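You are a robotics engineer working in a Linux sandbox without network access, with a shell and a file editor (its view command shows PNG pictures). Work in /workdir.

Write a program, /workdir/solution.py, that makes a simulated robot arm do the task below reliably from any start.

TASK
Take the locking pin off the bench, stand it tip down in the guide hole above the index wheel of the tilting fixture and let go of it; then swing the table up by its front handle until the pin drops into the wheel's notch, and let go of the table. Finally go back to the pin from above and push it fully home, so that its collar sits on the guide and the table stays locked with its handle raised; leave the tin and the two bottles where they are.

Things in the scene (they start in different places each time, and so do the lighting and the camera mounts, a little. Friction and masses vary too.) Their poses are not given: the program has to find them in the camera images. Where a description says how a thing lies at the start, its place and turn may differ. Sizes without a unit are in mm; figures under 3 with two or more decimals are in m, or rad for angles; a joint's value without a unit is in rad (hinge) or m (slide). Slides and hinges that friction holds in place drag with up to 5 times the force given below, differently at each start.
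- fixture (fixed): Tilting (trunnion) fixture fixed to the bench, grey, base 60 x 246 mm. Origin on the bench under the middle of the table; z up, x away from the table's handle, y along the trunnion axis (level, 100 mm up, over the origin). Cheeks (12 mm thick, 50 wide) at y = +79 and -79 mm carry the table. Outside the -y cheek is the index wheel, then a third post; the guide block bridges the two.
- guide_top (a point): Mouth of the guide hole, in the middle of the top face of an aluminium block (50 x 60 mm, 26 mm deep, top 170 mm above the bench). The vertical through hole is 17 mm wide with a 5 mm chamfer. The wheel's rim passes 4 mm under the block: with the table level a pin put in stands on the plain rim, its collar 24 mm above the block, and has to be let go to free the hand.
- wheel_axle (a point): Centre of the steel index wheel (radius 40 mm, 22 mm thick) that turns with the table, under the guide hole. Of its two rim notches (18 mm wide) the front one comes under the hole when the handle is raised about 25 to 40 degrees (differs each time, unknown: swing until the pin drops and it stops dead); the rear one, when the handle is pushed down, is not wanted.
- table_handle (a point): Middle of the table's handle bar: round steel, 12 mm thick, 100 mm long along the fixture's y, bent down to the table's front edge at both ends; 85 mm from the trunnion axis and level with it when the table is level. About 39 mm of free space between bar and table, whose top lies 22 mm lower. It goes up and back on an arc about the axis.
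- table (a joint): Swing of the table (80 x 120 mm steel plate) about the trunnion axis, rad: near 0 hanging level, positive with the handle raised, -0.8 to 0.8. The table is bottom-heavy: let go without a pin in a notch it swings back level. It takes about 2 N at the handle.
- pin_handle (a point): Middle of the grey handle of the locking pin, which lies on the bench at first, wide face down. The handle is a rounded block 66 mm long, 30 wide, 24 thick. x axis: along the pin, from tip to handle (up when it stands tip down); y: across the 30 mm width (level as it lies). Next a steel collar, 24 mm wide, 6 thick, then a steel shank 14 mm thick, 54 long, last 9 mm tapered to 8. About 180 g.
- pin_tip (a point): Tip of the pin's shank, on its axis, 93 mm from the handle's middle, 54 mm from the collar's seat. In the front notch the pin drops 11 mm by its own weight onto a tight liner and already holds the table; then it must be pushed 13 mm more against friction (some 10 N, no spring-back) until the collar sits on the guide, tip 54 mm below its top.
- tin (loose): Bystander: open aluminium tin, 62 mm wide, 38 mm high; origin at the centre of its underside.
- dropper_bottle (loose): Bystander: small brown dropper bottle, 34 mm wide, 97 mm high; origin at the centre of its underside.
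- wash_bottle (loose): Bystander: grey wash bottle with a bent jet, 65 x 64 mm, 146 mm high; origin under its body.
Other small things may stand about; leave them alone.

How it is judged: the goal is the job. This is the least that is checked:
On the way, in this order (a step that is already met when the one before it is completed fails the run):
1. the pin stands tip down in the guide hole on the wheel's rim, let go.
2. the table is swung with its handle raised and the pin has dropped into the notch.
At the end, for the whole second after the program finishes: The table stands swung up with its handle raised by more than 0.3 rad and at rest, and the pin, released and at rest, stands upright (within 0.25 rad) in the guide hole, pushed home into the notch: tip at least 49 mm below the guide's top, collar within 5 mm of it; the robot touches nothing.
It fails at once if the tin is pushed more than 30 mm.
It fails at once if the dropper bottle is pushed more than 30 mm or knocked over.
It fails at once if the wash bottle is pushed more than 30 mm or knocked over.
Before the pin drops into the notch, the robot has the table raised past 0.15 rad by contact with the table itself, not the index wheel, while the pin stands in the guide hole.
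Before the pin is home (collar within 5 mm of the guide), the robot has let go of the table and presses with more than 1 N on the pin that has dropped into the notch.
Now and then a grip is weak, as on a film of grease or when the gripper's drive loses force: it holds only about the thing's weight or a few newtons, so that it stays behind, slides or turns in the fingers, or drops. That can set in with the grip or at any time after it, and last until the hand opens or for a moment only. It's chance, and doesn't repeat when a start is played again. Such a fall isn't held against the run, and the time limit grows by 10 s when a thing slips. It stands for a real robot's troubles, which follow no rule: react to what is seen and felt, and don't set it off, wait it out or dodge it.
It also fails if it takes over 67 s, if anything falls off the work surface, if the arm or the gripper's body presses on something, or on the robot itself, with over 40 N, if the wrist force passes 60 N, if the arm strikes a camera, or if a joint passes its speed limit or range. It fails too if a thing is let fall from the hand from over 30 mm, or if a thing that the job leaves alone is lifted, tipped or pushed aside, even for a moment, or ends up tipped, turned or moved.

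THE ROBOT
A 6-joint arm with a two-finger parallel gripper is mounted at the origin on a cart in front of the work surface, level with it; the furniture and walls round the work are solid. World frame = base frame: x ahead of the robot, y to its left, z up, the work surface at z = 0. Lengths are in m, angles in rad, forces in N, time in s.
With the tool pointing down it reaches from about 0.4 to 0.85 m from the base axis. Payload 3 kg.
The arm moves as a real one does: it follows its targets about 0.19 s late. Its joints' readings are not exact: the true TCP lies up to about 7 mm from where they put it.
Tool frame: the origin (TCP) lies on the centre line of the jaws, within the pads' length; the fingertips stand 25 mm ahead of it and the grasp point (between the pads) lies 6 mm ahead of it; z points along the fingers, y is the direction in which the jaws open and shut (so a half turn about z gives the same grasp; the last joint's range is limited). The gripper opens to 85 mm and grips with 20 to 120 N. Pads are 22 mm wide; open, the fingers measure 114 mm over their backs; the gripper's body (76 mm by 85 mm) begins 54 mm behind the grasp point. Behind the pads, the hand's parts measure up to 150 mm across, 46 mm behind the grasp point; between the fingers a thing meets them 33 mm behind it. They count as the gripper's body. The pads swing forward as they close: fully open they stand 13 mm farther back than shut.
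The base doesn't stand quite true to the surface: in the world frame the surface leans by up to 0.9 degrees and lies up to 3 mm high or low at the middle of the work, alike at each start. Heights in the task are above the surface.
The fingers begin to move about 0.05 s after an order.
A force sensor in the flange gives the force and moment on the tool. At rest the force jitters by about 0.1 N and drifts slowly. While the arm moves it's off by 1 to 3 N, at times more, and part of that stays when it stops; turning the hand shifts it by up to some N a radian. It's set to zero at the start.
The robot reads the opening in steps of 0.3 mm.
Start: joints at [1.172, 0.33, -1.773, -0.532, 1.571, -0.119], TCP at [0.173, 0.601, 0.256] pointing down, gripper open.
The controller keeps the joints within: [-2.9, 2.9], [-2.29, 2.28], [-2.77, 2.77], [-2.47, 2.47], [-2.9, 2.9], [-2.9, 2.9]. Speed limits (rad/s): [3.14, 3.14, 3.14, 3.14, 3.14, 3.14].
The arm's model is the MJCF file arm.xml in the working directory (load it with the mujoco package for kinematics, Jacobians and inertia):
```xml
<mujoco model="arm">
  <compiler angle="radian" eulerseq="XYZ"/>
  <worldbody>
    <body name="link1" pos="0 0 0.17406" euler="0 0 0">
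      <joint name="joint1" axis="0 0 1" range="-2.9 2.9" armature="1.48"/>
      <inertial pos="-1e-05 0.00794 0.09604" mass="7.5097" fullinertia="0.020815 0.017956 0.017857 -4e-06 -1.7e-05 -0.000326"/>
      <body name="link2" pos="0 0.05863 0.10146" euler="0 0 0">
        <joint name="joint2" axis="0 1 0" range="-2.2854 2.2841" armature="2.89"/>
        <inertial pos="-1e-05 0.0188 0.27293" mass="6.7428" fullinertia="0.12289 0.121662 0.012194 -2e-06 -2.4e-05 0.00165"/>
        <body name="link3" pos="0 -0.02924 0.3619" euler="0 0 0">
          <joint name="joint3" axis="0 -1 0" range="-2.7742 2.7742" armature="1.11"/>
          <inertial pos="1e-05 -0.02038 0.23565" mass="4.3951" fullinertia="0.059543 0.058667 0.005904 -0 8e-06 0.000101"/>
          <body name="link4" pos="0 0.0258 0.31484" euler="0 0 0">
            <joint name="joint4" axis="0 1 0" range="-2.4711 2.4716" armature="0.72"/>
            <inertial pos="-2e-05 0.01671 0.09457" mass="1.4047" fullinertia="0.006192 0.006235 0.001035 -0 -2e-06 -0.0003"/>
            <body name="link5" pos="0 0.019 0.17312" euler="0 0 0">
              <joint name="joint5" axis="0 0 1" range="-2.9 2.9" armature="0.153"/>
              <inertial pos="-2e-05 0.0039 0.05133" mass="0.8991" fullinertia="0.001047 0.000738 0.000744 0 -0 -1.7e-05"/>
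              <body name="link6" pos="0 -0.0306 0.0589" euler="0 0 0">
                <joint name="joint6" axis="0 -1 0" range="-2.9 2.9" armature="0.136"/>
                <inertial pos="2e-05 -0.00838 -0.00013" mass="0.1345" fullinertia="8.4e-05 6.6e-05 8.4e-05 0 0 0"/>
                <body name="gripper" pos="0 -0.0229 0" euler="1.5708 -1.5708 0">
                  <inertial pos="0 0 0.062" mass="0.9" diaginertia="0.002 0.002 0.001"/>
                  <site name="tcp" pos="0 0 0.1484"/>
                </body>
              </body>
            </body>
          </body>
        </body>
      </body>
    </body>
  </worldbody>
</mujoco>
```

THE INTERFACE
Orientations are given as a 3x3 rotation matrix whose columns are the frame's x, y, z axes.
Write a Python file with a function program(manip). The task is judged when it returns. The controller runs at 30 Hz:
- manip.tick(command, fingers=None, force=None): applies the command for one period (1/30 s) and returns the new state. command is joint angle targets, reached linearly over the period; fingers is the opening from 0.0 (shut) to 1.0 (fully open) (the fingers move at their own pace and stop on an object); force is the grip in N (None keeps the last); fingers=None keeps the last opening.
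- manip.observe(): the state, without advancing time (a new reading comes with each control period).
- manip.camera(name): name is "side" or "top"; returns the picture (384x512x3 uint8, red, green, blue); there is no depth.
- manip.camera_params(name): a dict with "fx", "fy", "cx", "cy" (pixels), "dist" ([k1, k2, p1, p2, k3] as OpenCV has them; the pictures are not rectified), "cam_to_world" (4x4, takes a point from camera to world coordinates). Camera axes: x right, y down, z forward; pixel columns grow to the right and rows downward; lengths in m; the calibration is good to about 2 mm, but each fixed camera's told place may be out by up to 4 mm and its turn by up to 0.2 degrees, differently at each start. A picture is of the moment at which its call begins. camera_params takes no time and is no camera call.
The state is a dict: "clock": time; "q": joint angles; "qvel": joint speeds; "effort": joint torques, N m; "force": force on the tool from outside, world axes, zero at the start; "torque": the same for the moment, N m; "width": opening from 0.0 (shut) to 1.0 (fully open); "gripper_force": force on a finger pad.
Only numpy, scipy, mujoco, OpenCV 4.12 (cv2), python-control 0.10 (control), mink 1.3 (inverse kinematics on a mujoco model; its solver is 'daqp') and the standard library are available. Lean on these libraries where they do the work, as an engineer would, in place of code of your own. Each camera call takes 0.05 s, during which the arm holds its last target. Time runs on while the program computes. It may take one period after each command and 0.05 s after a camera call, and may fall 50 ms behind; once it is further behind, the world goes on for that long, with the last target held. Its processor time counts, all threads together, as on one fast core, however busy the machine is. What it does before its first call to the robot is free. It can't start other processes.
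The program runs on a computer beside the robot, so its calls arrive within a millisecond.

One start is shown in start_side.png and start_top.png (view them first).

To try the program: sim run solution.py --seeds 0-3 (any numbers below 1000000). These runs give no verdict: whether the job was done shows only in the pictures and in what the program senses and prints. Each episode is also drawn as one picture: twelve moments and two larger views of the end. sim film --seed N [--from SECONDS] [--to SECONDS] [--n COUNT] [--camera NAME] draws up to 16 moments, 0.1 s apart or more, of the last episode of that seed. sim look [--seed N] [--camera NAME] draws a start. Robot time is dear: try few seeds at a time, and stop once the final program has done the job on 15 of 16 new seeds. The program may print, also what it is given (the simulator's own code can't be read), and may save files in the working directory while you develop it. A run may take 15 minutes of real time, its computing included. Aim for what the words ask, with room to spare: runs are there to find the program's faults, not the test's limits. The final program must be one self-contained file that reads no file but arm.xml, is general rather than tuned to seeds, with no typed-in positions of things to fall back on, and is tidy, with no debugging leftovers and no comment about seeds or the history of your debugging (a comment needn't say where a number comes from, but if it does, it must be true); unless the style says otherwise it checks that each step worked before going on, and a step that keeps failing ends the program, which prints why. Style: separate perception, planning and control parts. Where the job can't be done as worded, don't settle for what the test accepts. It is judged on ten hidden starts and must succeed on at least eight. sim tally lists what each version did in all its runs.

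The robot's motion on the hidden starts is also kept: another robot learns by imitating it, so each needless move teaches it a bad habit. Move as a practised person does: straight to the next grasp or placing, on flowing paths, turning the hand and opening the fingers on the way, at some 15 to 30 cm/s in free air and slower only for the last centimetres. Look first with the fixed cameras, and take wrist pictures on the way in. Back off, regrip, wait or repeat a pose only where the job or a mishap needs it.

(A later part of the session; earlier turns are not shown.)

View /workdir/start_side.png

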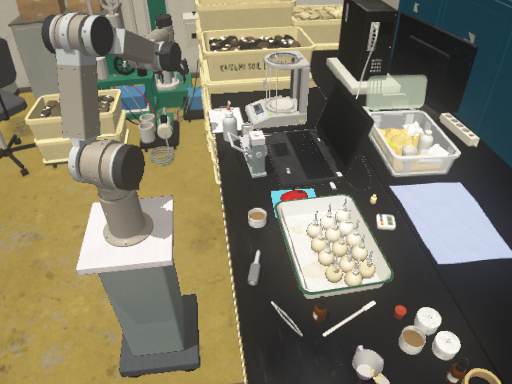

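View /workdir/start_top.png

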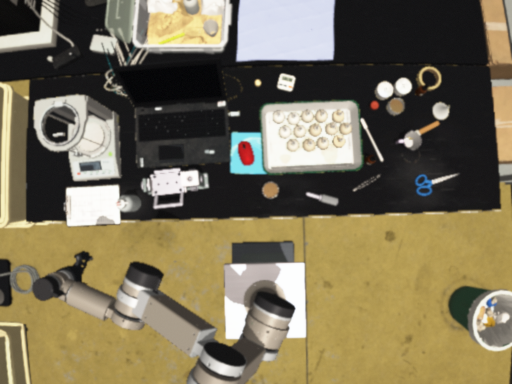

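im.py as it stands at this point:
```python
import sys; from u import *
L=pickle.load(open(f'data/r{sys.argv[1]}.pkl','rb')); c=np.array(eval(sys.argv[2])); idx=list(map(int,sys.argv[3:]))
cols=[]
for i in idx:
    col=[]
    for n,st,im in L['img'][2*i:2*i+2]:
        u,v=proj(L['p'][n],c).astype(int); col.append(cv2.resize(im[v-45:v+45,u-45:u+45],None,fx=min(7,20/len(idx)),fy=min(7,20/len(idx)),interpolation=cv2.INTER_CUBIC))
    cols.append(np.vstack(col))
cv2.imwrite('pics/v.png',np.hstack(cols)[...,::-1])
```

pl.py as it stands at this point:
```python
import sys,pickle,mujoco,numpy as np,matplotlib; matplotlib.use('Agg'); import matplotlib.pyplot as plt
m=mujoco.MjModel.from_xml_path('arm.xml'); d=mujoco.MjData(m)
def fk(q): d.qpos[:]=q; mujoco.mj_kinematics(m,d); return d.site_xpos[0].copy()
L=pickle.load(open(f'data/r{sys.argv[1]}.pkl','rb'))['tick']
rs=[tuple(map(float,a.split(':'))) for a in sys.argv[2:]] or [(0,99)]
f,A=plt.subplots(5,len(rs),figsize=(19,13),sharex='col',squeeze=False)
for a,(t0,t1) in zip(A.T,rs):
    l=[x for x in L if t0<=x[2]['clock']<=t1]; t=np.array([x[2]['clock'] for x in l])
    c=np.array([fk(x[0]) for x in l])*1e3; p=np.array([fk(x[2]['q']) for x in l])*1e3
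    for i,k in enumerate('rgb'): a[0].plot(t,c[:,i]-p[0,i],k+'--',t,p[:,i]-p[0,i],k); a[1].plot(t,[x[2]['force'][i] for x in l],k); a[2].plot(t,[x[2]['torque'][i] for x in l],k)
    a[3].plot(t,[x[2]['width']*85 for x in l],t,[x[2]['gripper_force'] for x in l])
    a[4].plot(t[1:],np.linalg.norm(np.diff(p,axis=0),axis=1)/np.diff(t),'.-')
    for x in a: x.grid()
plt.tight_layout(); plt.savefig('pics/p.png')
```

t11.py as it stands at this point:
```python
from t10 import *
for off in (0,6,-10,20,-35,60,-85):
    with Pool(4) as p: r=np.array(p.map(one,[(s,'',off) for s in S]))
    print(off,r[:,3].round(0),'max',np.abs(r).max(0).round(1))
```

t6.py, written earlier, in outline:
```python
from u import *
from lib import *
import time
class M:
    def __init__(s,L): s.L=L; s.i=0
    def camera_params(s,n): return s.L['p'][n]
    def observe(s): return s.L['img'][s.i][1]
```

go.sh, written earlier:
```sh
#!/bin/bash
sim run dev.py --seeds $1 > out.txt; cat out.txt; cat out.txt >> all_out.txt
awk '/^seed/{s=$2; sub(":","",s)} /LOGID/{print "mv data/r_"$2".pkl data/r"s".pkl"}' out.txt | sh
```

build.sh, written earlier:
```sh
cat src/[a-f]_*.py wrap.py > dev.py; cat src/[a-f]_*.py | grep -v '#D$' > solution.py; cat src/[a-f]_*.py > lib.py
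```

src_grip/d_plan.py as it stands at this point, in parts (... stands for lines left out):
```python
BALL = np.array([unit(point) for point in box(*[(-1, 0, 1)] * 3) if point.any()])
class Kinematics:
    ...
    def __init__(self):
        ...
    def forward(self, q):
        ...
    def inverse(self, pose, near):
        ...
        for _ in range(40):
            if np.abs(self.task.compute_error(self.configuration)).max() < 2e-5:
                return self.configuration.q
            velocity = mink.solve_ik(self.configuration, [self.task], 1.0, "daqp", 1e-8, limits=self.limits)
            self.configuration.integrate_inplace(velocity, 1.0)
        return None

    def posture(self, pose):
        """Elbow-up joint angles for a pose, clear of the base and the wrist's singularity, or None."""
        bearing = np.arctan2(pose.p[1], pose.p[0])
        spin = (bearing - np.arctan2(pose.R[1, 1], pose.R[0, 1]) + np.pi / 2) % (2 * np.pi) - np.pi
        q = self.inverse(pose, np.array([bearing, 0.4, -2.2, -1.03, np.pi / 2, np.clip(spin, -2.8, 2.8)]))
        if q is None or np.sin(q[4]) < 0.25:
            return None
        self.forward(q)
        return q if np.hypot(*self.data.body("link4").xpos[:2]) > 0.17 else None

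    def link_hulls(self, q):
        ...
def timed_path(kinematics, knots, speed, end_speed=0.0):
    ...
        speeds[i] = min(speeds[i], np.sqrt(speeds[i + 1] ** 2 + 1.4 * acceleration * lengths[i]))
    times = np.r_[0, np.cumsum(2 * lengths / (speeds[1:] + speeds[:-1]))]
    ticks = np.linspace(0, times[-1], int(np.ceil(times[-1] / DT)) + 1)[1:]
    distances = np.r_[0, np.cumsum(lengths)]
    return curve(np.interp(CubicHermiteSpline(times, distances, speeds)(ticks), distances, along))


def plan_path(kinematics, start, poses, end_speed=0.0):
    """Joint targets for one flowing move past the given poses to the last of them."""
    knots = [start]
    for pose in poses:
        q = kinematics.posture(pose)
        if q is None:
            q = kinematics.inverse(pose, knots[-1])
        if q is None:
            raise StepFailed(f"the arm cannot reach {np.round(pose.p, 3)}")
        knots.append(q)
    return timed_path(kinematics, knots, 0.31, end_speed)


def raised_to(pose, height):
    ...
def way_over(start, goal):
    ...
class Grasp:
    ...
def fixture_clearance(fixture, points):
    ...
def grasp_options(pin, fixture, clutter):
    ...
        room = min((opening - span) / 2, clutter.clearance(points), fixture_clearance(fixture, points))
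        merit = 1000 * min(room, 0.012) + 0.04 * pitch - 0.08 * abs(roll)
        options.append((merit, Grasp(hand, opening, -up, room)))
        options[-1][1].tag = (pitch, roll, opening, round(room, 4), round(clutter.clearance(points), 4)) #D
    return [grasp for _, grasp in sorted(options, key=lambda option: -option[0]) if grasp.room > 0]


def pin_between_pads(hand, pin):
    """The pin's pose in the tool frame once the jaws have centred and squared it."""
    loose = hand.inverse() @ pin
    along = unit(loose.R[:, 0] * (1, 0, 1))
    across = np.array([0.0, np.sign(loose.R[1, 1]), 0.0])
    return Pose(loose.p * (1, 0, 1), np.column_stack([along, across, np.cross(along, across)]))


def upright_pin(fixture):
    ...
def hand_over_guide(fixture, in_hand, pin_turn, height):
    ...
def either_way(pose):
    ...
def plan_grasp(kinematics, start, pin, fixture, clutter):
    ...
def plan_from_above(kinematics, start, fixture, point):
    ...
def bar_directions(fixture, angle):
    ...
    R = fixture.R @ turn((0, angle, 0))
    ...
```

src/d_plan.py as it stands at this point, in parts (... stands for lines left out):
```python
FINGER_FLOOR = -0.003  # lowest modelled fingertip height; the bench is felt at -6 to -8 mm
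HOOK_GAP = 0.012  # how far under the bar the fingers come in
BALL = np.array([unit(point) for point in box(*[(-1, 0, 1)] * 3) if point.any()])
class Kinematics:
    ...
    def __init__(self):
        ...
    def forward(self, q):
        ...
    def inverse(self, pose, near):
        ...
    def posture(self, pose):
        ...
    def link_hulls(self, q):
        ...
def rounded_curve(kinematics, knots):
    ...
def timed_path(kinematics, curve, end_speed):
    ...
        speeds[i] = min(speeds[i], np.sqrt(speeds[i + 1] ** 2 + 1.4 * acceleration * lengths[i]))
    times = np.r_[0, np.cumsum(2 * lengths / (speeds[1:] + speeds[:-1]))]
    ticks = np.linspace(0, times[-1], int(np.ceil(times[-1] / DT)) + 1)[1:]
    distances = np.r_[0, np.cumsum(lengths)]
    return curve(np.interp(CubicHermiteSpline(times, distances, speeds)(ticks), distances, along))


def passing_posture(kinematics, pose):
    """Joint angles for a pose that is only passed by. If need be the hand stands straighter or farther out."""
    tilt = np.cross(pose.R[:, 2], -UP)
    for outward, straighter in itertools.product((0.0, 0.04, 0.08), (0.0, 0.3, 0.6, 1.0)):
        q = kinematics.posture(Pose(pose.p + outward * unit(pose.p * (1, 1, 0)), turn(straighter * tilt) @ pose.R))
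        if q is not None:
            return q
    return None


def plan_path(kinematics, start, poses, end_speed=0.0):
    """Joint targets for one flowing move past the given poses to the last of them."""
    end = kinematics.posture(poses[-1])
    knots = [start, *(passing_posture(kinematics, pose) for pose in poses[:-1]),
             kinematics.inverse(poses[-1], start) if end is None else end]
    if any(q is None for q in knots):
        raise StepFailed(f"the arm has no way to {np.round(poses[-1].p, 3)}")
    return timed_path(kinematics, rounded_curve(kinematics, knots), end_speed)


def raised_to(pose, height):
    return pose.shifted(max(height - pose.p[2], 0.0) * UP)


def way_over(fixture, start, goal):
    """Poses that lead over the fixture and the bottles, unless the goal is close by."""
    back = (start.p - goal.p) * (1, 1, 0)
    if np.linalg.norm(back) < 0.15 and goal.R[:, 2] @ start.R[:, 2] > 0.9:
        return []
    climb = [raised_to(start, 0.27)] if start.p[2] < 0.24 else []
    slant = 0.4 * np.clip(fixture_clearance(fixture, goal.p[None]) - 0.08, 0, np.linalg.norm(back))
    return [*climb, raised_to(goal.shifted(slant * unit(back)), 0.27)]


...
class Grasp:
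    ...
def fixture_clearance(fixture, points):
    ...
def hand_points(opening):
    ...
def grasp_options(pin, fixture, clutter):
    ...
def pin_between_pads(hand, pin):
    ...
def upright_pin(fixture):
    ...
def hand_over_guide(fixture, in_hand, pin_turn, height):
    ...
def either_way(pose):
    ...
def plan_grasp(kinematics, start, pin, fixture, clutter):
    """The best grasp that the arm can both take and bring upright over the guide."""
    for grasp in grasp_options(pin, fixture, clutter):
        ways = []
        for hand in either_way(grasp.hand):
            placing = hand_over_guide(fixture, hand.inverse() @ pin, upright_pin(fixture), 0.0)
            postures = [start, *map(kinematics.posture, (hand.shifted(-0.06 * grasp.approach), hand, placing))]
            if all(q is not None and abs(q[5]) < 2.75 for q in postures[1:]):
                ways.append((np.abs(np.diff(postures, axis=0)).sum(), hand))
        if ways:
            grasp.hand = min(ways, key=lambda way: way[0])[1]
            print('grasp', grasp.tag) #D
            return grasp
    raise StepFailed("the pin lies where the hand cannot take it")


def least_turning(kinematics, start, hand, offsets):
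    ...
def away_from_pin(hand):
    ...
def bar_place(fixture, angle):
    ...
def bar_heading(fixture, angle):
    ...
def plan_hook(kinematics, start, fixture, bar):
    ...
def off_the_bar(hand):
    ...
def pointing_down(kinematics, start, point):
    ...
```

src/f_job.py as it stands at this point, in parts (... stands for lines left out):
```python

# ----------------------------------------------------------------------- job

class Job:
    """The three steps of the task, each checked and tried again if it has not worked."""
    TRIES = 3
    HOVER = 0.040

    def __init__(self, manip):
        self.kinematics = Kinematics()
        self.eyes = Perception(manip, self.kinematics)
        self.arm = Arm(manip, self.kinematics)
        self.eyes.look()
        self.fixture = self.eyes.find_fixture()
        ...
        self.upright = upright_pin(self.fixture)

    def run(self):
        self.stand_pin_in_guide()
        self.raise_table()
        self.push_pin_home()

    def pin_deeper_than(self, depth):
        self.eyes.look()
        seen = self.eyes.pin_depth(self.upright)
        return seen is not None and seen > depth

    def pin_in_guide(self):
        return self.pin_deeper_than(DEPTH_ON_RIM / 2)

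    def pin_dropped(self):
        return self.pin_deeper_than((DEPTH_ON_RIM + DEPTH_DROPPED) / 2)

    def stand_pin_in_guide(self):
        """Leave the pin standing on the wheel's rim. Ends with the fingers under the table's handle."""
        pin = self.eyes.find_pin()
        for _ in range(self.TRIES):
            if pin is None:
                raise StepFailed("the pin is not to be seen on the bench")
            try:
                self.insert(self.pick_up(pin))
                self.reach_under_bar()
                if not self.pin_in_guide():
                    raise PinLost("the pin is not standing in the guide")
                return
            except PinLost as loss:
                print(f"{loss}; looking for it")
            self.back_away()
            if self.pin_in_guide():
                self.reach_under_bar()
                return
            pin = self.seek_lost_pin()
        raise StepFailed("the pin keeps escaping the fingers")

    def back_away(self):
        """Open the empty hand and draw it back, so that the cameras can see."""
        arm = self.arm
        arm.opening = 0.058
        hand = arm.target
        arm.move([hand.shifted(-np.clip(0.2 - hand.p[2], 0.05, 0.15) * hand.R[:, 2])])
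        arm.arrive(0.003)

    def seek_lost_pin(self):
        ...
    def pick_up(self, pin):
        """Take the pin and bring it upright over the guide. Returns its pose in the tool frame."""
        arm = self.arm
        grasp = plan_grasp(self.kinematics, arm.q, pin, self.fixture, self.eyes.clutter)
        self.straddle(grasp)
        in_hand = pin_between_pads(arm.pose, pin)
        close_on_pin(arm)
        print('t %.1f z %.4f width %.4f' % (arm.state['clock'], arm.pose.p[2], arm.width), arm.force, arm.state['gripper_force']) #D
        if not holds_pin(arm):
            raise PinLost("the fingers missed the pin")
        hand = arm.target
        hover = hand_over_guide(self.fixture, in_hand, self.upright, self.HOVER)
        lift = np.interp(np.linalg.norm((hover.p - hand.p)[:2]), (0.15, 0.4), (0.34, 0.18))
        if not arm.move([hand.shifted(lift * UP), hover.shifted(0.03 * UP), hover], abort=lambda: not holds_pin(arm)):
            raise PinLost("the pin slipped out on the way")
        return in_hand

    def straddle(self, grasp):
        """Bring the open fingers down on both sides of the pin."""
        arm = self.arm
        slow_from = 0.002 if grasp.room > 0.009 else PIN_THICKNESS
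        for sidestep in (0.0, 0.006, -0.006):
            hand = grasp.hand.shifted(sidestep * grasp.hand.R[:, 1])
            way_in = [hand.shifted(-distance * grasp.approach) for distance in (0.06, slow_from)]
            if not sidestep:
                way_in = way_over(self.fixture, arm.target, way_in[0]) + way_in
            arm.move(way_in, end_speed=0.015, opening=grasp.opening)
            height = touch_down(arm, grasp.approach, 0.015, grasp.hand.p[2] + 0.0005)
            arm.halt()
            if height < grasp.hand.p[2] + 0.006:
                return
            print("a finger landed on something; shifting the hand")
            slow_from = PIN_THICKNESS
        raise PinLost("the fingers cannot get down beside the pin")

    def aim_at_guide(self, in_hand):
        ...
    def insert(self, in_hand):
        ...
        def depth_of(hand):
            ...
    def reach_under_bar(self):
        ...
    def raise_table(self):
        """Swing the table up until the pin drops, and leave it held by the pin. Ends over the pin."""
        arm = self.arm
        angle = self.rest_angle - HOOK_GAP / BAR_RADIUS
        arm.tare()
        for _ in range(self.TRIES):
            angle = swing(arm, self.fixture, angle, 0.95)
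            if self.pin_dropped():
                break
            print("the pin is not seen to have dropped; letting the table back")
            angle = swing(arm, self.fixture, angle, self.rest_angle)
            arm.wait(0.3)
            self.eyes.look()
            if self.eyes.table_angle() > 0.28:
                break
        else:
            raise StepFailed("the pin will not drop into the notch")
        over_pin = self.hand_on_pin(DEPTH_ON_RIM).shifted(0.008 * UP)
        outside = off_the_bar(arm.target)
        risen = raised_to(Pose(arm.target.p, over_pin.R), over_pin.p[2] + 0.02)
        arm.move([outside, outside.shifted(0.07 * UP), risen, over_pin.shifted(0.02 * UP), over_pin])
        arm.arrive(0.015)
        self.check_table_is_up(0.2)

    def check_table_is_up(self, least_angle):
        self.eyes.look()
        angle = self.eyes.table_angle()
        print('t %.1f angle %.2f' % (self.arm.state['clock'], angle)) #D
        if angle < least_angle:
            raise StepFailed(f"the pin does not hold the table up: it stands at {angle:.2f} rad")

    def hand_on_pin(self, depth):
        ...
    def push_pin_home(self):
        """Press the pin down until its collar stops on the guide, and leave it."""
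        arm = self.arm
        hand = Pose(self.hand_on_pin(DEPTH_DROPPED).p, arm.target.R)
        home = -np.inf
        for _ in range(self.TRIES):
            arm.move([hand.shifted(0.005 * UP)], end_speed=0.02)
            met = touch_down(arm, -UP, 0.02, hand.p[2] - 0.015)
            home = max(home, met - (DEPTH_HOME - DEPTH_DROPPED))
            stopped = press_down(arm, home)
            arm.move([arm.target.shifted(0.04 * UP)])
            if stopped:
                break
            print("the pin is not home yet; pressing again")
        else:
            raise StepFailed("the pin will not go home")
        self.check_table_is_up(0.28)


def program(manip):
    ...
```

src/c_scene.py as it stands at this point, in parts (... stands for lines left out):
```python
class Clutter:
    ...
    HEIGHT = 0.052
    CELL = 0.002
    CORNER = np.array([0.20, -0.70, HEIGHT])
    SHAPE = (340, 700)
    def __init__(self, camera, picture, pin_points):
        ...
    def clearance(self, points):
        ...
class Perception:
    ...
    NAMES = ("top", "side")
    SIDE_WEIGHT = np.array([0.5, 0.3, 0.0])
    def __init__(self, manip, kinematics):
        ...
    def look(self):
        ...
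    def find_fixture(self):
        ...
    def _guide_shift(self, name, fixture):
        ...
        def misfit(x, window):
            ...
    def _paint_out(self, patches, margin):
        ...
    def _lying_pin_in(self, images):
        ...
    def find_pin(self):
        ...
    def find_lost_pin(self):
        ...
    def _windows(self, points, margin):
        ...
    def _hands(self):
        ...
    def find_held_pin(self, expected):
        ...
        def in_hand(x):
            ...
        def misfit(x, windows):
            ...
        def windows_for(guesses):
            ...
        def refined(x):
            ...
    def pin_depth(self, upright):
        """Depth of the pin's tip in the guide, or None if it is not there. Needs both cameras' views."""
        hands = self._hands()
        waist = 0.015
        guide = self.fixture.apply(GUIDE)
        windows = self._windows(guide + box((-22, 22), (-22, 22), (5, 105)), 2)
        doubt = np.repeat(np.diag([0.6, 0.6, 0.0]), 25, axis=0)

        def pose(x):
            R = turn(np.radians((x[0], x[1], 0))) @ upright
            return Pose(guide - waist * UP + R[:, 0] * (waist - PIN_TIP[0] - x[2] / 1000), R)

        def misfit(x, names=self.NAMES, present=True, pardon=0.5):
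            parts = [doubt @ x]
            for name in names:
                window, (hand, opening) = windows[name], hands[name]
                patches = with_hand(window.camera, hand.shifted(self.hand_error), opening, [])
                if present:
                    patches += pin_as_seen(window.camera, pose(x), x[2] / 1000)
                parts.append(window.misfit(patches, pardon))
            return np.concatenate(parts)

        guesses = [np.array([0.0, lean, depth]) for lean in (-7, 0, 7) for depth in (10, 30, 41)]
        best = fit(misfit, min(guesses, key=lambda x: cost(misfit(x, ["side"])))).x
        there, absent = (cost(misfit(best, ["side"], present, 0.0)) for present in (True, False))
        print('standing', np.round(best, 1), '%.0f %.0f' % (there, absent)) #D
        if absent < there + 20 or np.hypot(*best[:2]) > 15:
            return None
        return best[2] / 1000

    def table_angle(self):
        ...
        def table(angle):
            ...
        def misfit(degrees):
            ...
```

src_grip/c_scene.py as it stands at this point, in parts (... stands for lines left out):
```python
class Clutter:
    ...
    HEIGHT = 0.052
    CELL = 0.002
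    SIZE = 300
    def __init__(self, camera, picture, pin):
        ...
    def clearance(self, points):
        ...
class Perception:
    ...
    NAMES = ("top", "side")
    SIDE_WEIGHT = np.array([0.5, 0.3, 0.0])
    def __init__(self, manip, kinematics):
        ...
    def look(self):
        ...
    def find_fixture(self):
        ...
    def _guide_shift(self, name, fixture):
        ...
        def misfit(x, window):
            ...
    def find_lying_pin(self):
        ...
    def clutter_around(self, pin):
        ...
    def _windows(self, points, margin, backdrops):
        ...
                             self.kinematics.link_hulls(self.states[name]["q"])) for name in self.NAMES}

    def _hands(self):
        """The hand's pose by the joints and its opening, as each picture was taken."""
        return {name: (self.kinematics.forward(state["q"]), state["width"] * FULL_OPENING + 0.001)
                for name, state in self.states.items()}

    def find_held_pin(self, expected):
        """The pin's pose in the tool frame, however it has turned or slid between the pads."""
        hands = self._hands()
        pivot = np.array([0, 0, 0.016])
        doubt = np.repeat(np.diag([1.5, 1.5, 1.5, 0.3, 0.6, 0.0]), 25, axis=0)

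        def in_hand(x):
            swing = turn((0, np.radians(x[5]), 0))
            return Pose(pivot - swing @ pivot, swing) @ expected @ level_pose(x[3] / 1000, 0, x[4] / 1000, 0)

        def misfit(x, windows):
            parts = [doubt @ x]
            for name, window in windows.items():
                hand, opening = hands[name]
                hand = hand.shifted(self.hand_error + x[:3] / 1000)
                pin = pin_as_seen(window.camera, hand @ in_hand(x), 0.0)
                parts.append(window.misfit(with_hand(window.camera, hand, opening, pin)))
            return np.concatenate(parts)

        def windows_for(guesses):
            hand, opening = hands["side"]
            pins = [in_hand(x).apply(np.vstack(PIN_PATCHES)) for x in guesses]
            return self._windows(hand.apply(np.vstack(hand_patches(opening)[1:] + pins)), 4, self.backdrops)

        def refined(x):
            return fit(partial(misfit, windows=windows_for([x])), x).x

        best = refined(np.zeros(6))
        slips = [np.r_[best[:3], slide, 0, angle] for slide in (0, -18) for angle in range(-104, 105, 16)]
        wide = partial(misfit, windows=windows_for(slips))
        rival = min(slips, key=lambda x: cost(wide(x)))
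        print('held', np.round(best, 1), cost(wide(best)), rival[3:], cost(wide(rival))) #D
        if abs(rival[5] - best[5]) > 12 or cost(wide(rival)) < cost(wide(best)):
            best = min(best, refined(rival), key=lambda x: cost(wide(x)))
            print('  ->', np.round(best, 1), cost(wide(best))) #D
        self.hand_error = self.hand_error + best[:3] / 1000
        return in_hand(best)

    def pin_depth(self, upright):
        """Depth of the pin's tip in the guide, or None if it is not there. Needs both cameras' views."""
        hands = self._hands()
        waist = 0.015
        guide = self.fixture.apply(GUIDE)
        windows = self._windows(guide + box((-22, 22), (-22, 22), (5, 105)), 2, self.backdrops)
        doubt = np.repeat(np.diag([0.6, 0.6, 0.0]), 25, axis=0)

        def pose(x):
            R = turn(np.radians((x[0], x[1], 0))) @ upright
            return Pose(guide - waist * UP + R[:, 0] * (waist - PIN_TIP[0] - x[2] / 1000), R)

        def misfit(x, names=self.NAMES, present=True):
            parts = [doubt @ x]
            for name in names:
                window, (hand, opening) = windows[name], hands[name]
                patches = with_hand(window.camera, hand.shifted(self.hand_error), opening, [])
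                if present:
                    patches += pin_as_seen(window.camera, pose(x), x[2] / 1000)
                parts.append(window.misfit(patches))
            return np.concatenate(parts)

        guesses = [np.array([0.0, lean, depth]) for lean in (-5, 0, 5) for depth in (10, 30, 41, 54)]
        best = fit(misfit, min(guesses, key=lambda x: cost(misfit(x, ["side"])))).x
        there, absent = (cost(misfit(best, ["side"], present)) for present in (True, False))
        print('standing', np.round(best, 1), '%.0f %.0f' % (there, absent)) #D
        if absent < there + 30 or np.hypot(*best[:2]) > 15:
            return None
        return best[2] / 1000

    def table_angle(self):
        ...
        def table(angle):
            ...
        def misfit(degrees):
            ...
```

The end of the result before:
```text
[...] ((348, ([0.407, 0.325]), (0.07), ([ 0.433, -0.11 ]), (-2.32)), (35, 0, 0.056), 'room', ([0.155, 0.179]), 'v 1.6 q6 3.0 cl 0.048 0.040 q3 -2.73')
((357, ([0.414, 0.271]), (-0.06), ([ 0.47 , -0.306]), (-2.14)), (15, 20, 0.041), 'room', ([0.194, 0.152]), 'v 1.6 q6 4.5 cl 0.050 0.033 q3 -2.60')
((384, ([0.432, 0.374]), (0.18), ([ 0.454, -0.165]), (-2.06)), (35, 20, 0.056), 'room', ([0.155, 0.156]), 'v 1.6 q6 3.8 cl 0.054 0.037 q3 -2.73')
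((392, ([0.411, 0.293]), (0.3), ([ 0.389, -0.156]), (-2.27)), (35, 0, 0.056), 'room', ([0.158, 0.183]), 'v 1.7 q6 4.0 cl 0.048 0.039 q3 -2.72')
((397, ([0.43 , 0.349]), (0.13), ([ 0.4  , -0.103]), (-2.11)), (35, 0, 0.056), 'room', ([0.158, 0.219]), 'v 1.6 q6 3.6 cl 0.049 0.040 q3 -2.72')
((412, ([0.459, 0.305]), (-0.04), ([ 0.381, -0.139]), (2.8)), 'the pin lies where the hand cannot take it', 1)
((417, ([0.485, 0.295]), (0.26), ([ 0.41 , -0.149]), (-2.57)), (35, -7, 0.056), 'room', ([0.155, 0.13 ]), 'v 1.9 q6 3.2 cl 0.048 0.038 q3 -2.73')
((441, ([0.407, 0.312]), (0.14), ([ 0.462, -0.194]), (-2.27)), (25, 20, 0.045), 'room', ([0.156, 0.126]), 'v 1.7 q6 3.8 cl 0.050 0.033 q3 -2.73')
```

```bash
cd /workdir; python - <<'E'
s=open('src/d_plan.py').read()
s=s.replace("def posture(self, pose):","def posture(self, pose, room=LEAST_ROOM):").replace("> 0.165","> room")
s=s.replace("BALL = ","LEAST_ROOM, AMPLE_ROOM = 0.165, 0.2  # between the fourth joint and the base's axis\nBALL = ")
a=s.index('def passing_posture'); b=s.index('def plan_path')
s=s[:a]+'''def passable(kinematics, pose, room):
    """A pose that is only passed by, with the hand straighter or farther out if the arm needs that."""
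    tilt = np.cross(pose.R[:, 2], -UP)
    for outward, straighter in itertools.product((0.0, 0.03, 0.06), (0.0, 0.3, 0.6, 1.0)):
        eased = Pose(pose.p + outward * unit(pose.p * (1, 1, 0)), turn(straighter * tilt) @ pose.R)
        if kinematics.posture(eased, room) is not None:
            return eased
    return pose


'''+s[b:]
a=s.index('    end = kinematics.posture'); b=s.index('    return timed_path')
s=s[:a]+'''    knots = [start]
    for pose in poses:
        q = kinematics.posture(pose)
        if q is None and pose is not poses[-1]:
            q = kinematics.posture(passable(kinematics, pose, LEAST_ROOM))
        if q is None:
            q = kinematics.inverse(pose, knots[-1])
        if q is None:
            raise StepFailed(f"the arm cannot reach {np.round(pose.p, 3)}")
        knots.append(q)
'''+s[b:]
s=s.replace("def way_over(fixture,","def way_over(kinematics, fixture,").replace("raised_to(goal.shifted(slant * unit(back)), 0.27)]","passable(kinematics, raised_to(goal.shifted(slant * unit(back)), 0.27), AMPLE_ROOM)]")
s=s.replace("postures = [start, *map(kinematics.posture, (hand.shifted(-0.06 * grasp.approach), hand, placing))]","poses = (hand.shifted(-0.06 * grasp.approach), hand, placing)\n            postures = [start, *(kinematics.posture(pose, LEAST_ROOM + 0.01) for pose in poses)]")
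open('src/d_plan.py','w').write(s)
s=open('src/f_job.py').read()
s=s.replace("way_over(self.fixture","way_over(self.kinematics, self.fixture")
s=s.replace("        if not arm.move([hand.shifted(lift * UP), hover","        lifted = passable(self.kinematics, hand.shifted(lift * UP), AMPLE_ROOM)\n        if not arm.move([lifted, hover")
s=s.replace("        arm.move([hand.shifted(-np.clip(0.2 - hand.p[2], 0.05, 0.15) * hand.R[:, 2])])","        drawn_back = hand.shifted(-np.clip(0.2 - hand.p[2], 0.05, 0.15) * hand.R[:, 2])\n        arm.move([passable(self.kinematics, drawn_back, LEAST_ROOM)])")
open('src/f_job.py','w').write(s)
E
sed -i 's/way_over(F/way_over(K,F/; s/mv(\[g.hand.shifted(np.interp\(.*\)\*UP),h.shifted(.03/mv([passable(K,g.hand.shifted(np.interp\1*UP),AMPLE_ROOM),h.shifted(.03/; s/tr>4.5/tr>5.2/' t13.py; sh build.sh; OPENBLAS_NUM_THREADS=1 python t13.py
r(){ sh build.sh; echo "INJ=$1" >> dev.py; cat inj.py >> dev.py; ./go.sh $2 | grep -vE "hook|LOGID"; }
r "(10,16,42)" 34; r "(7,14,29.7)" 33
```

```text
fixture [0.4569 0.3065 0.    ] yaw -0.02 q 0.98 [-0.0042 -0.0008  0.    ]
pin [ 0.4668 -0.2123  0.012 ] [-0.0605 -0.9982] q 0.98
3
((402, ([0.413, 0.36 ]), (-0.01), ([ 0.401, -0.072]), (-2.95)), 'the pin lies where the hand cannot take it', 1)
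((412, ([0.459, 0.305]), (-0.04), ([ 0.381, -0.139]), (2.8)), 'the pin lies where the hand cannot take it', 1)
((418, ([0.419, 0.378]), (-0.01), ([ 0.4  , -0.057]), (2.49)), 'the pin lies where the hand cannot take it', 1)
seed 34: ran (25.74 s, 0.71 s of it while the program computed)
  peaks (forces smoothed over 0.04 s; joint_speed as a share of its limit): {'wrist_N': 21.05, 'joint_speed': 0.61}
  printed:
    fixture [0.4417 0.3165 0.    ] yaw 0.18 q 0.96 [ 0.0041 -0.0007  0.    ]
    pin [ 0.4526 -0.2351  0.012 ] [-0.206  -0.9786] q 0.96
    grasp (35, 20, 0.056, np.float64(0.0114), np.float64(0.0127))
    t 5.4 z 0.0314 width 0.0315 [ 0.2736 -0.7208 -2.3044] 18.71683452744037
    the pin slipped out on the way; looking for it
    standing [-2.  -6.6 34.9] 159 8
    pin [ 0.4606 -0.2478  0.012 ] [-0.5572 -0.8304] q 0.82
    grasp (35, 20, 0.05, np.float64(0.0078), np.float64(0.0078))
    t 10.9 z 0.0325 width 0.0315 [-1.4829 -0.4043 -2.6569] 19.124144997549593
    held [  0.9  -8.7  10.5 -16.7  -3.4   5.1] 628.6370480390243 [-22.  -3.   0.] 706.823868674139
      -> [  0.9  -8.7  10.5 -16.7  -3.4   5.1] 628.6370480390243
    t 17.5 ins [ 0.0002 -0.0017 -0.0366] False [ 0.1589 -2.9468  2.2858]
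    standing [-0.7  2.5 43. ] 269 555
    standing [-0.2 -8.  40.5] 502 560
    swing end 0.85 [ 3.7  3.6 12.7] 2.238298580247745
    standing [-0.2 -8.  41.5] 535 595
    t 24.3 angle 0.18
    stopped: the pin does not hold the table up: it stands at 0.18 rad
seed 34 drawn, picture: /workdir/pics/film_58_34.png
1 run
seed 33: ran (21.27 s, 0.31 s of it while the program computed)
  peaks (forces smoothed over 0.04 s; joint_speed as a share of its limit): {'wrist_N': 36.48, 'joint_speed': 0.46}
  printed:
    fixture [0.4259 0.2789 0.    ] yaw 0.04 q 0.93 [-0.0011 -0.0077  0.    ]
    pin [ 0.4338 -0.1055  0.012 ] [-0.4587 -0.8886] q 0.98
    grasp (35, 0, 0.056, np.float64(0.013), np.float64(0.0177))
    t 5.2 z 0.0236 width 0.0293 [-0.4361  0.2841 -2.3871] 24.66541439294815
    held [ 1.6 -4.1  8.3 -8.3 -2.7 -2.8] 1039.9632371117152 [-6. -3.  0.] 1071.7878622673752
    t 10.7 ins [-0.0021  0.0027 -0.0298] True [-2.715  -0.5807  9.6614]
    standing [-1.2  1.7 31.4] 75 476
    swing end 0.78 [ 6.2  7.4 10.7] 2.5478103942025814
    standing [-0.4 -8.7 41. ] 90 513
    t 17.3 angle 0.47
    press end 0.26311289456184556 0.0019038618682605812 28.697176306356837 True
    t 19.9 angle 0.46
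    done: the pin is home and the table is locked with its handle raised
seed 33 drawn, picture: /workdir/pics/film_59_33.png
1 run
```

```bash
cd /workdir; python im.py 34 "(.45,.22,.2)" 2 3 4 5 6; python pl.py 34 8:25
```

View /workdir/pics/v.png

View /workdir/pics/p.png

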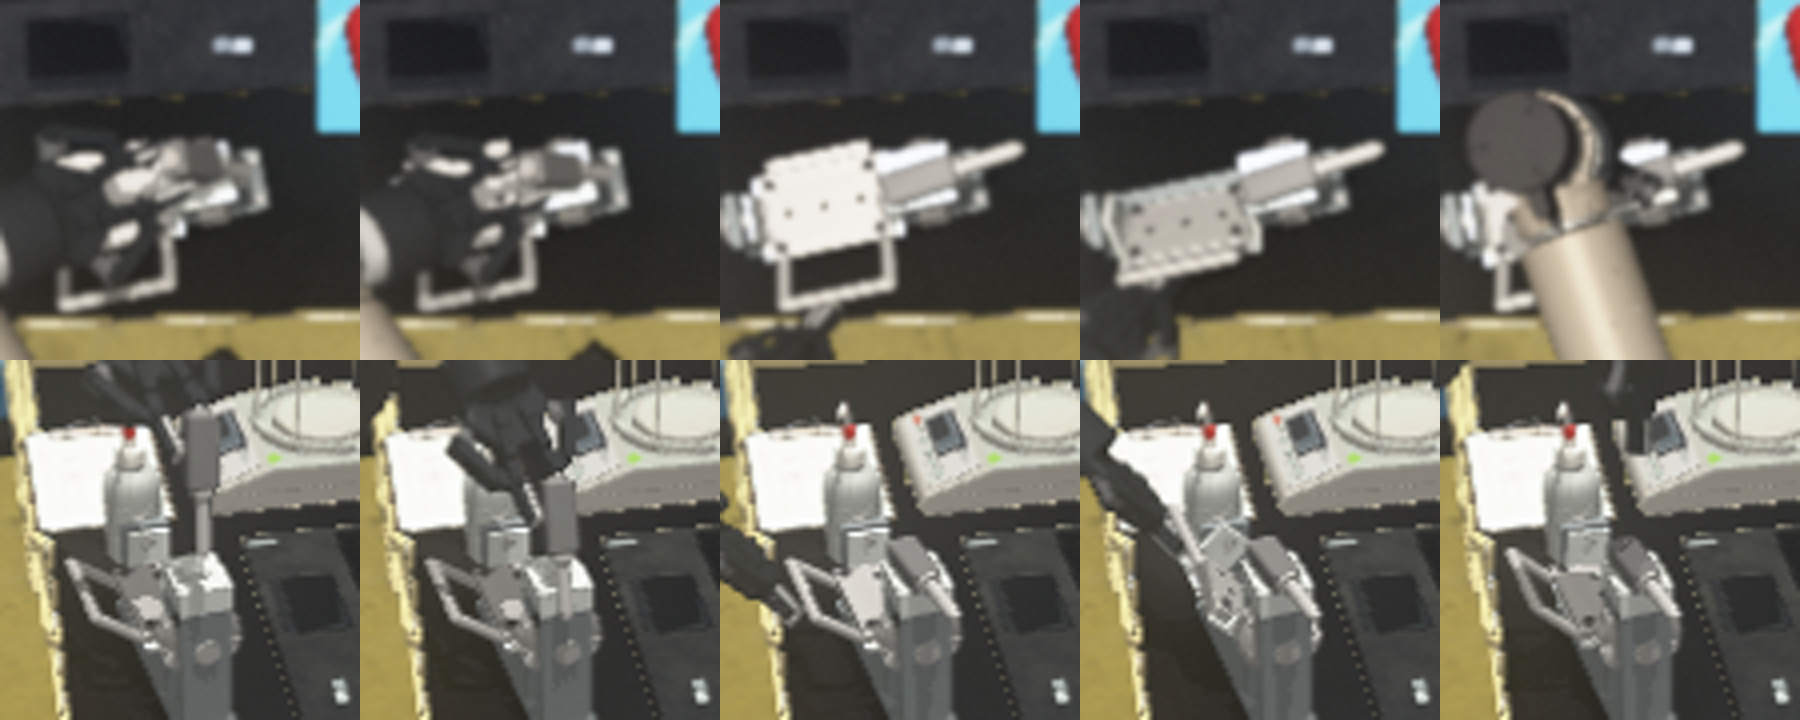

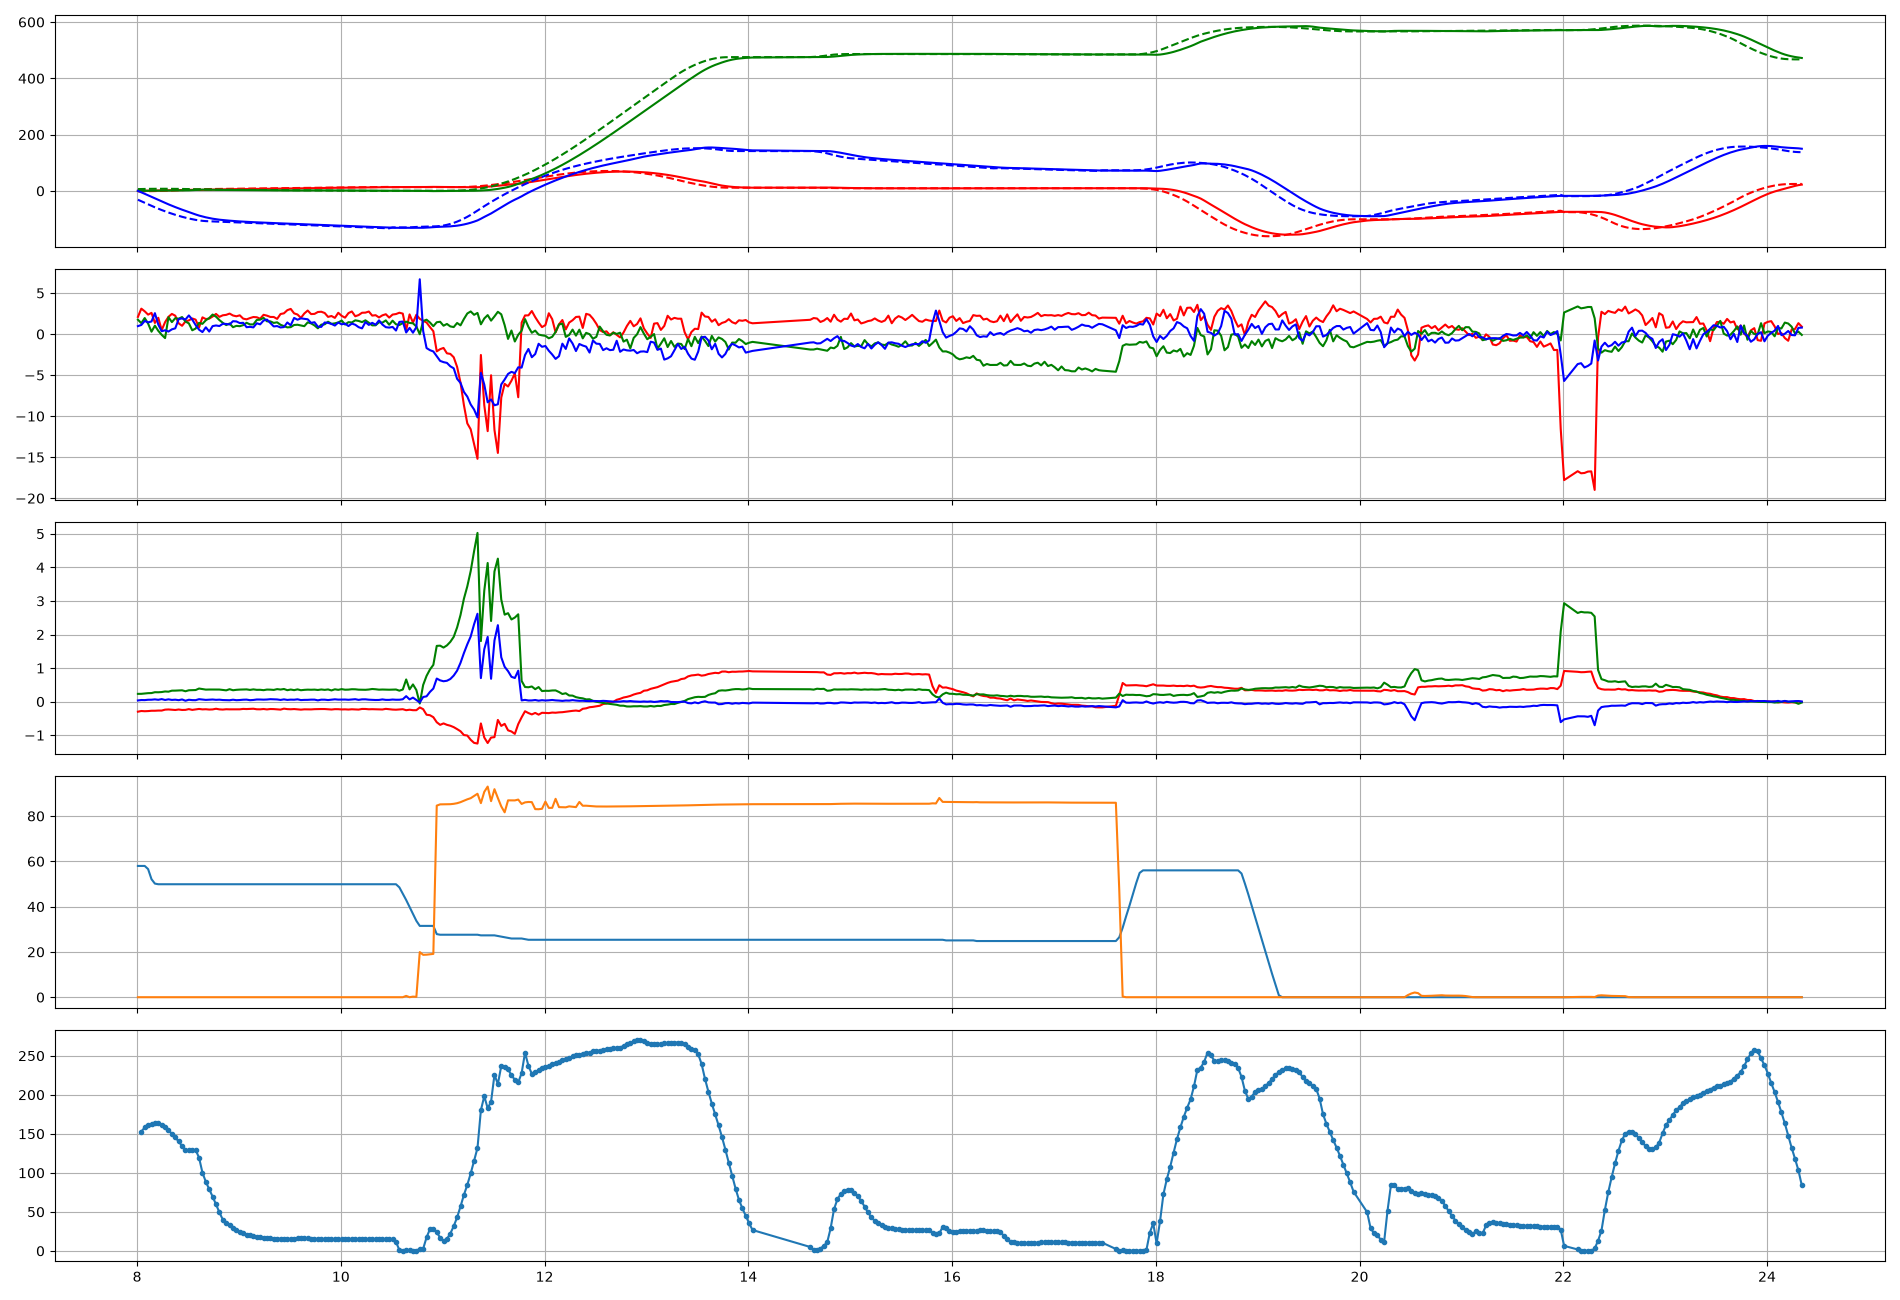

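```bash
cd /workdir; cp data/r34.pkl data/e2/r134.pkl; python - <<'E'
s=open('src/d_plan.py').read()
s=s.replace('def pin_between_pads','''def way_off_bench(hand, approach, pin, clutter):
    """Poses that take the pin out the way the hand came, drawing it first from under anything beside it."""
    pin_points, finger_points = pin.apply(np.vstack(PIN_PATCHES)), hand.apply(hand_points(PIN_WIDTH))

    def merit(shift):
        room = min(clutter.clearance(pin_points + shift), clutter.clearance(finger_points + shift), 0.003)
        return room - 0.05 * np.linalg.norm(shift)

    shifts = [turn(yaw * UP)[:, 0] * size for size in (0.0, 0.015, 0.03, 0.045) for yaw in np.arange(8) * np.pi / 4]
    shift = max(shifts, key=merit)
    return [hand.shifted(shift - rise * approach) for rise in ((0.01, 0.07) if shift.any() else (0.07,))]


def pin_between_pads''')
open('src/d_plan.py','w').write(s)
s=open('src/f_job.py').read()
s=s.replace("        lifted = passable(self.kinematics, hand.shifted(lift * UP), AMPLE_ROOM)\n        if not arm.move([lifted, hover","        way = way_off_bench(hand, grasp.approach, pin, self.eyes.clutter)\n        way.append(passable(self.kinematics, raised_to(way[-1], hand.p[2] + lift), AMPLE_ROOM))\n        if not arm.move([*way, hover")
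a=s.index('    def pin_deeper_than'); b=s.index('    def stand_pin')
s=s[:a]+'''    def pin_seen_between(self, least_depth, most_depth):
        self.eyes.look()
        depth = self.eyes.pin_depth(self.upright)
        return depth is not None and least_depth < depth < most_depth

    def pin_on_rim(self):
        return self.pin_seen_between(DEPTH_ON_RIM / 2, DEPTH_DROPPED - 0.002)

    def pin_dropped(self):
        return self.pin_seen_between((DEPTH_ON_RIM + DEPTH_DROPPED) / 2, DEPTH_HOME)

'''+s[b:]
s=s.replace("self.pin_in_guide()","self.pin_on_rim()").replace("self.check_table_is_up(0.2)","self.check_table_is_up()").replace("self.check_table_is_up(0.28)","self.check_table_is_up()").replace("(self, least_angle)","(self)").replace("< least_angle","< self.RAISED").replace("> 0.28","> self.RAISED").replace("    HOVER = 0.040\n","    HOVER = 0.040  # height of the pin's tip over the guide while it is measured\n    RAISED = 0.27  # least angle at which a pin in the notch, with all its play, holds the table\n")
open('src/f_job.py','w').write(s)
s=open('src/c_scene.py').read()
s=s.replace("absent < there + 20","absent < 1.4 * there + 20")
a=s.index('    def find_held_pin'); b=s.index('    def pin_depth'); t=s[a:b]
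t=t.replace('''between the pads."""''','''between the pads.

        Fitted are the hand's error (3, mm), the pin's slide along and across itself (mm),
        its swing about the jaws' axis and its twist out of their plane (degrees).
        """''')
t=t.replace("0.3, 0.6, 0.0]","0.3, 0.6, 0.0, 1.0]").replace("swing = turn((0, np.radians(x[5]), 0))","swing = turn((0, np.radians(x[5]), 0)) @ turn(np.radians(x[6]) * expected.R[:, 2])")
i=t.index('        def refined'); j=t.index('        wide = ')
t=t[:i]+'''        def refined(x, free=7):
            windows = windows_for([x])
            return np.r_[fit(lambda head: misfit(np.r_[head, x[free:]], windows), x[:free]).x, x[free:]]

        best = refined(refined(np.zeros(7), free=5), free=6)
        slips = [np.r_[best[:3], *slide, angle, 0] for slide in ((-6, -3), (-20, -6)) for angle in range(-108, 109, 12)]
'''+t[j:]
t=t.replace("slips[:3]","slips[:4]")
open('src/c_scene.py','w').write(s[:a]+t+s[b:])
E
sh build.sh; export OPENBLAS_NUM_THREADS=1; python t11.py; python - <<'E'
from t6 import *
L=pickle.load(open('data/e2/r134.pkl','rb')); m=M(L); e=Perception(m,K); e.look(); F=e.find_fixture(); e.find_pin(); e.look(); P=e.find_lost_pin()
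g=[x for x in L['tick'] if x[2]['gripper_force']>60 and x[2]['clock']>9]; ih=pin_between_pads(K.forward(g[0][2]['q']),P); e.look(); r=e.find_held_pin(ih)
print((K.forward(e.states['side']['q']).shifted(e.hand_error)@r).apply(PIN_TIP)-F.apply(GUIDE))
E
r(){ sh build.sh; echo "INJ=$1" >> dev.py; cat inj.py >> dev.py; ./go.sh $2 | grep -vE "hook|LOGID"; }
r "(10,16,42)" 34; r "(8,15,30.0)" 33
```

```text
fixture [0.4417 0.3165 0.    ] yaw 0.18 q 0.96 [ 0.0041 -0.0007  0.    ]
pin [ 0.4526 -0.2351  0.012 ] [-0.206  -0.9786] q 0.96
pin [ 0.4606 -0.2478  0.012 ] [-0.5572 -0.8304] q 0.82
held [  0.9  -8.7  10.5 -16.9  -1.3   5.    0. ] 632.5634898283947 [-20.  -6.   0.   0.] 659.7344308455563
  -> [  1.1  -8.4  10.  -14.8  -3.2  13.1   6.3] 575.5760398440741
[ 0.0021 -0.0381  0.0421]
seed 34: ran (26.24 s, 0.54 s of it while the program computed)
  peaks (forces smoothed over 0.04 s; joint_speed as a share of its limit): {'wrist_N': 35.27, 'joint_speed': 0.47}
  printed:
    fixture [0.4417 0.3165 0.    ] yaw 0.18 q 0.96 [ 0.0041 -0.0007  0.    ]
    pin [ 0.4526 -0.2351  0.012 ] [-0.206  -0.9786] q 0.96
    grasp (35, 20, 0.056, np.float64(0.0114), np.float64(0.0127))
    t 5.5 z 0.0314 width 0.0315 [ 0.2703 -0.6762 -2.2077] 18.71657368261367
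    the pin slipped out on the way; looking for it
    standing [-2.  -6.5 34.9] 160 8
    pin [ 0.4497 -0.2415  0.012 ] [-0.6199 -0.7847] q 0.93
    grasp (35, 7, 0.056, np.float64(0.0124), np.float64(0.0133))
    t 9.7 z 0.0269 width 0.0307 [ 0.6528 -1.1989 -1.0326] 19.3183960695751
    held [  1.3  -8.1  10.  -11.8  -2.8  -1.4   0. ] 582.0046090780747 [-6. -3.  0.  0.] 642.4674613254062
    t 15.5 ins [-0.0006  0.0005 -0.0298] True [-4.3956  0.5632  9.4976]
    standing [ 0.3  0.8 29.9] 96 363
    swing end 0.81 [ 6.3  8.8 12. ] 1.534963586455656
    standing [ 0.9 -9.7 41.3] 128 522
    t 22.3 angle 0.50
    press end 0.26296753331876294 0.0022553013091330953 26.84850341556416 True
    t 24.8 angle 0.49
    done: the pin is home and the table is locked with its handle raised
seed 34 drawn, picture: /workdir/pics/film_60_34.png
1 run
seed 33: ran (25.51 s, 0.54 s of it while the program computed)
  peaks (forces smoothed over 0.04 s; joint_speed as a share of its limit): {'wrist_N': 36.27, 'joint_speed': 0.46}
  printed:
    fixture [0.4259 0.2789 0.    ] yaw 0.04 q 0.93 [-0.0011 -0.0077  0.    ]
    pin [ 0.4338 -0.1055  0.012 ] [-0.4587 -0.8886] q 0.98
    grasp (35, 0, 0.056, np.float64(0.013), np.float64(0.0177))
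    t 5.3 z 0.0236 width 0.0293 [ 0.36    0.3228 -2.2832] 24.667688012123108
    the pin slipped out on the way; looking for it
    standing [ 3.5  4.4 30.9] 189 1
    pin [ 0.4338 -0.1121  0.012 ] [-0.3938 -0.9192] q 0.94
    grasp (35, 0, 0.056, np.float64(0.013), np.float64(0.0154))
    t 9.5 z 0.0235 width 0.0293 [-0.1149 -0.7719 -1.9455] 24.554984271526337
    held [ 1.5 -4.   8.5 -7.2 -3.3 -2.3  0. ] 1012.3945517473738 [-6. -3.  0.  0.] 1035.789670800441
    t 15.0 ins [-0.0013  0.0016 -0.0293] True [-4.6415  0.5355  9.6173]
    standing [-0.6  1.3 30.9] 77 467
    swing end 0.78 [ 7.   7.3 10.6] 2.3984150597332006
    standing [-0.5 -8.8 41.1] 91 509
    t 21.5 angle 0.47
    press end 0.26309683796332406 0.0018822740061489318 28.398199172141847 True
    t 24.1 angle 0.46
    done: the pin is home and the table is locked with its handle raised
seed 33 drawn, picture: /workdir/pics/film_61_33.png
1 run
multiprocessing.pool.RemoteTraceback: 
"""
Traceback (most recent call last):
  File "/workdir/t10.py", line 9, in one
    F=e.find_fixture(); P=e.find_lying_pin(); g=[x for x in L['tick'] if x[2]['gripper_force']>60]
                          ^^^^^^^^^^^^^^^^
AttributeError: 'Perception' object has no attribute 'find_lying_pin'. Did you mean: 'find_lost_pin'?
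"""

The above exception was the direct cause of the following exception:

Traceback (most recent call last):
  File "/workdir/t11.py", line 3, in <module>
    with Pool(4) as p: r=np.array(p.map(one,[(s,'',off) for s in S]))
                                  ~~~~~^^^^^^^^^^^^^^^^^^^^^^^^^^^^^
AttributeError: 'Perception' object has no attribute 'find_lying_pin'
```

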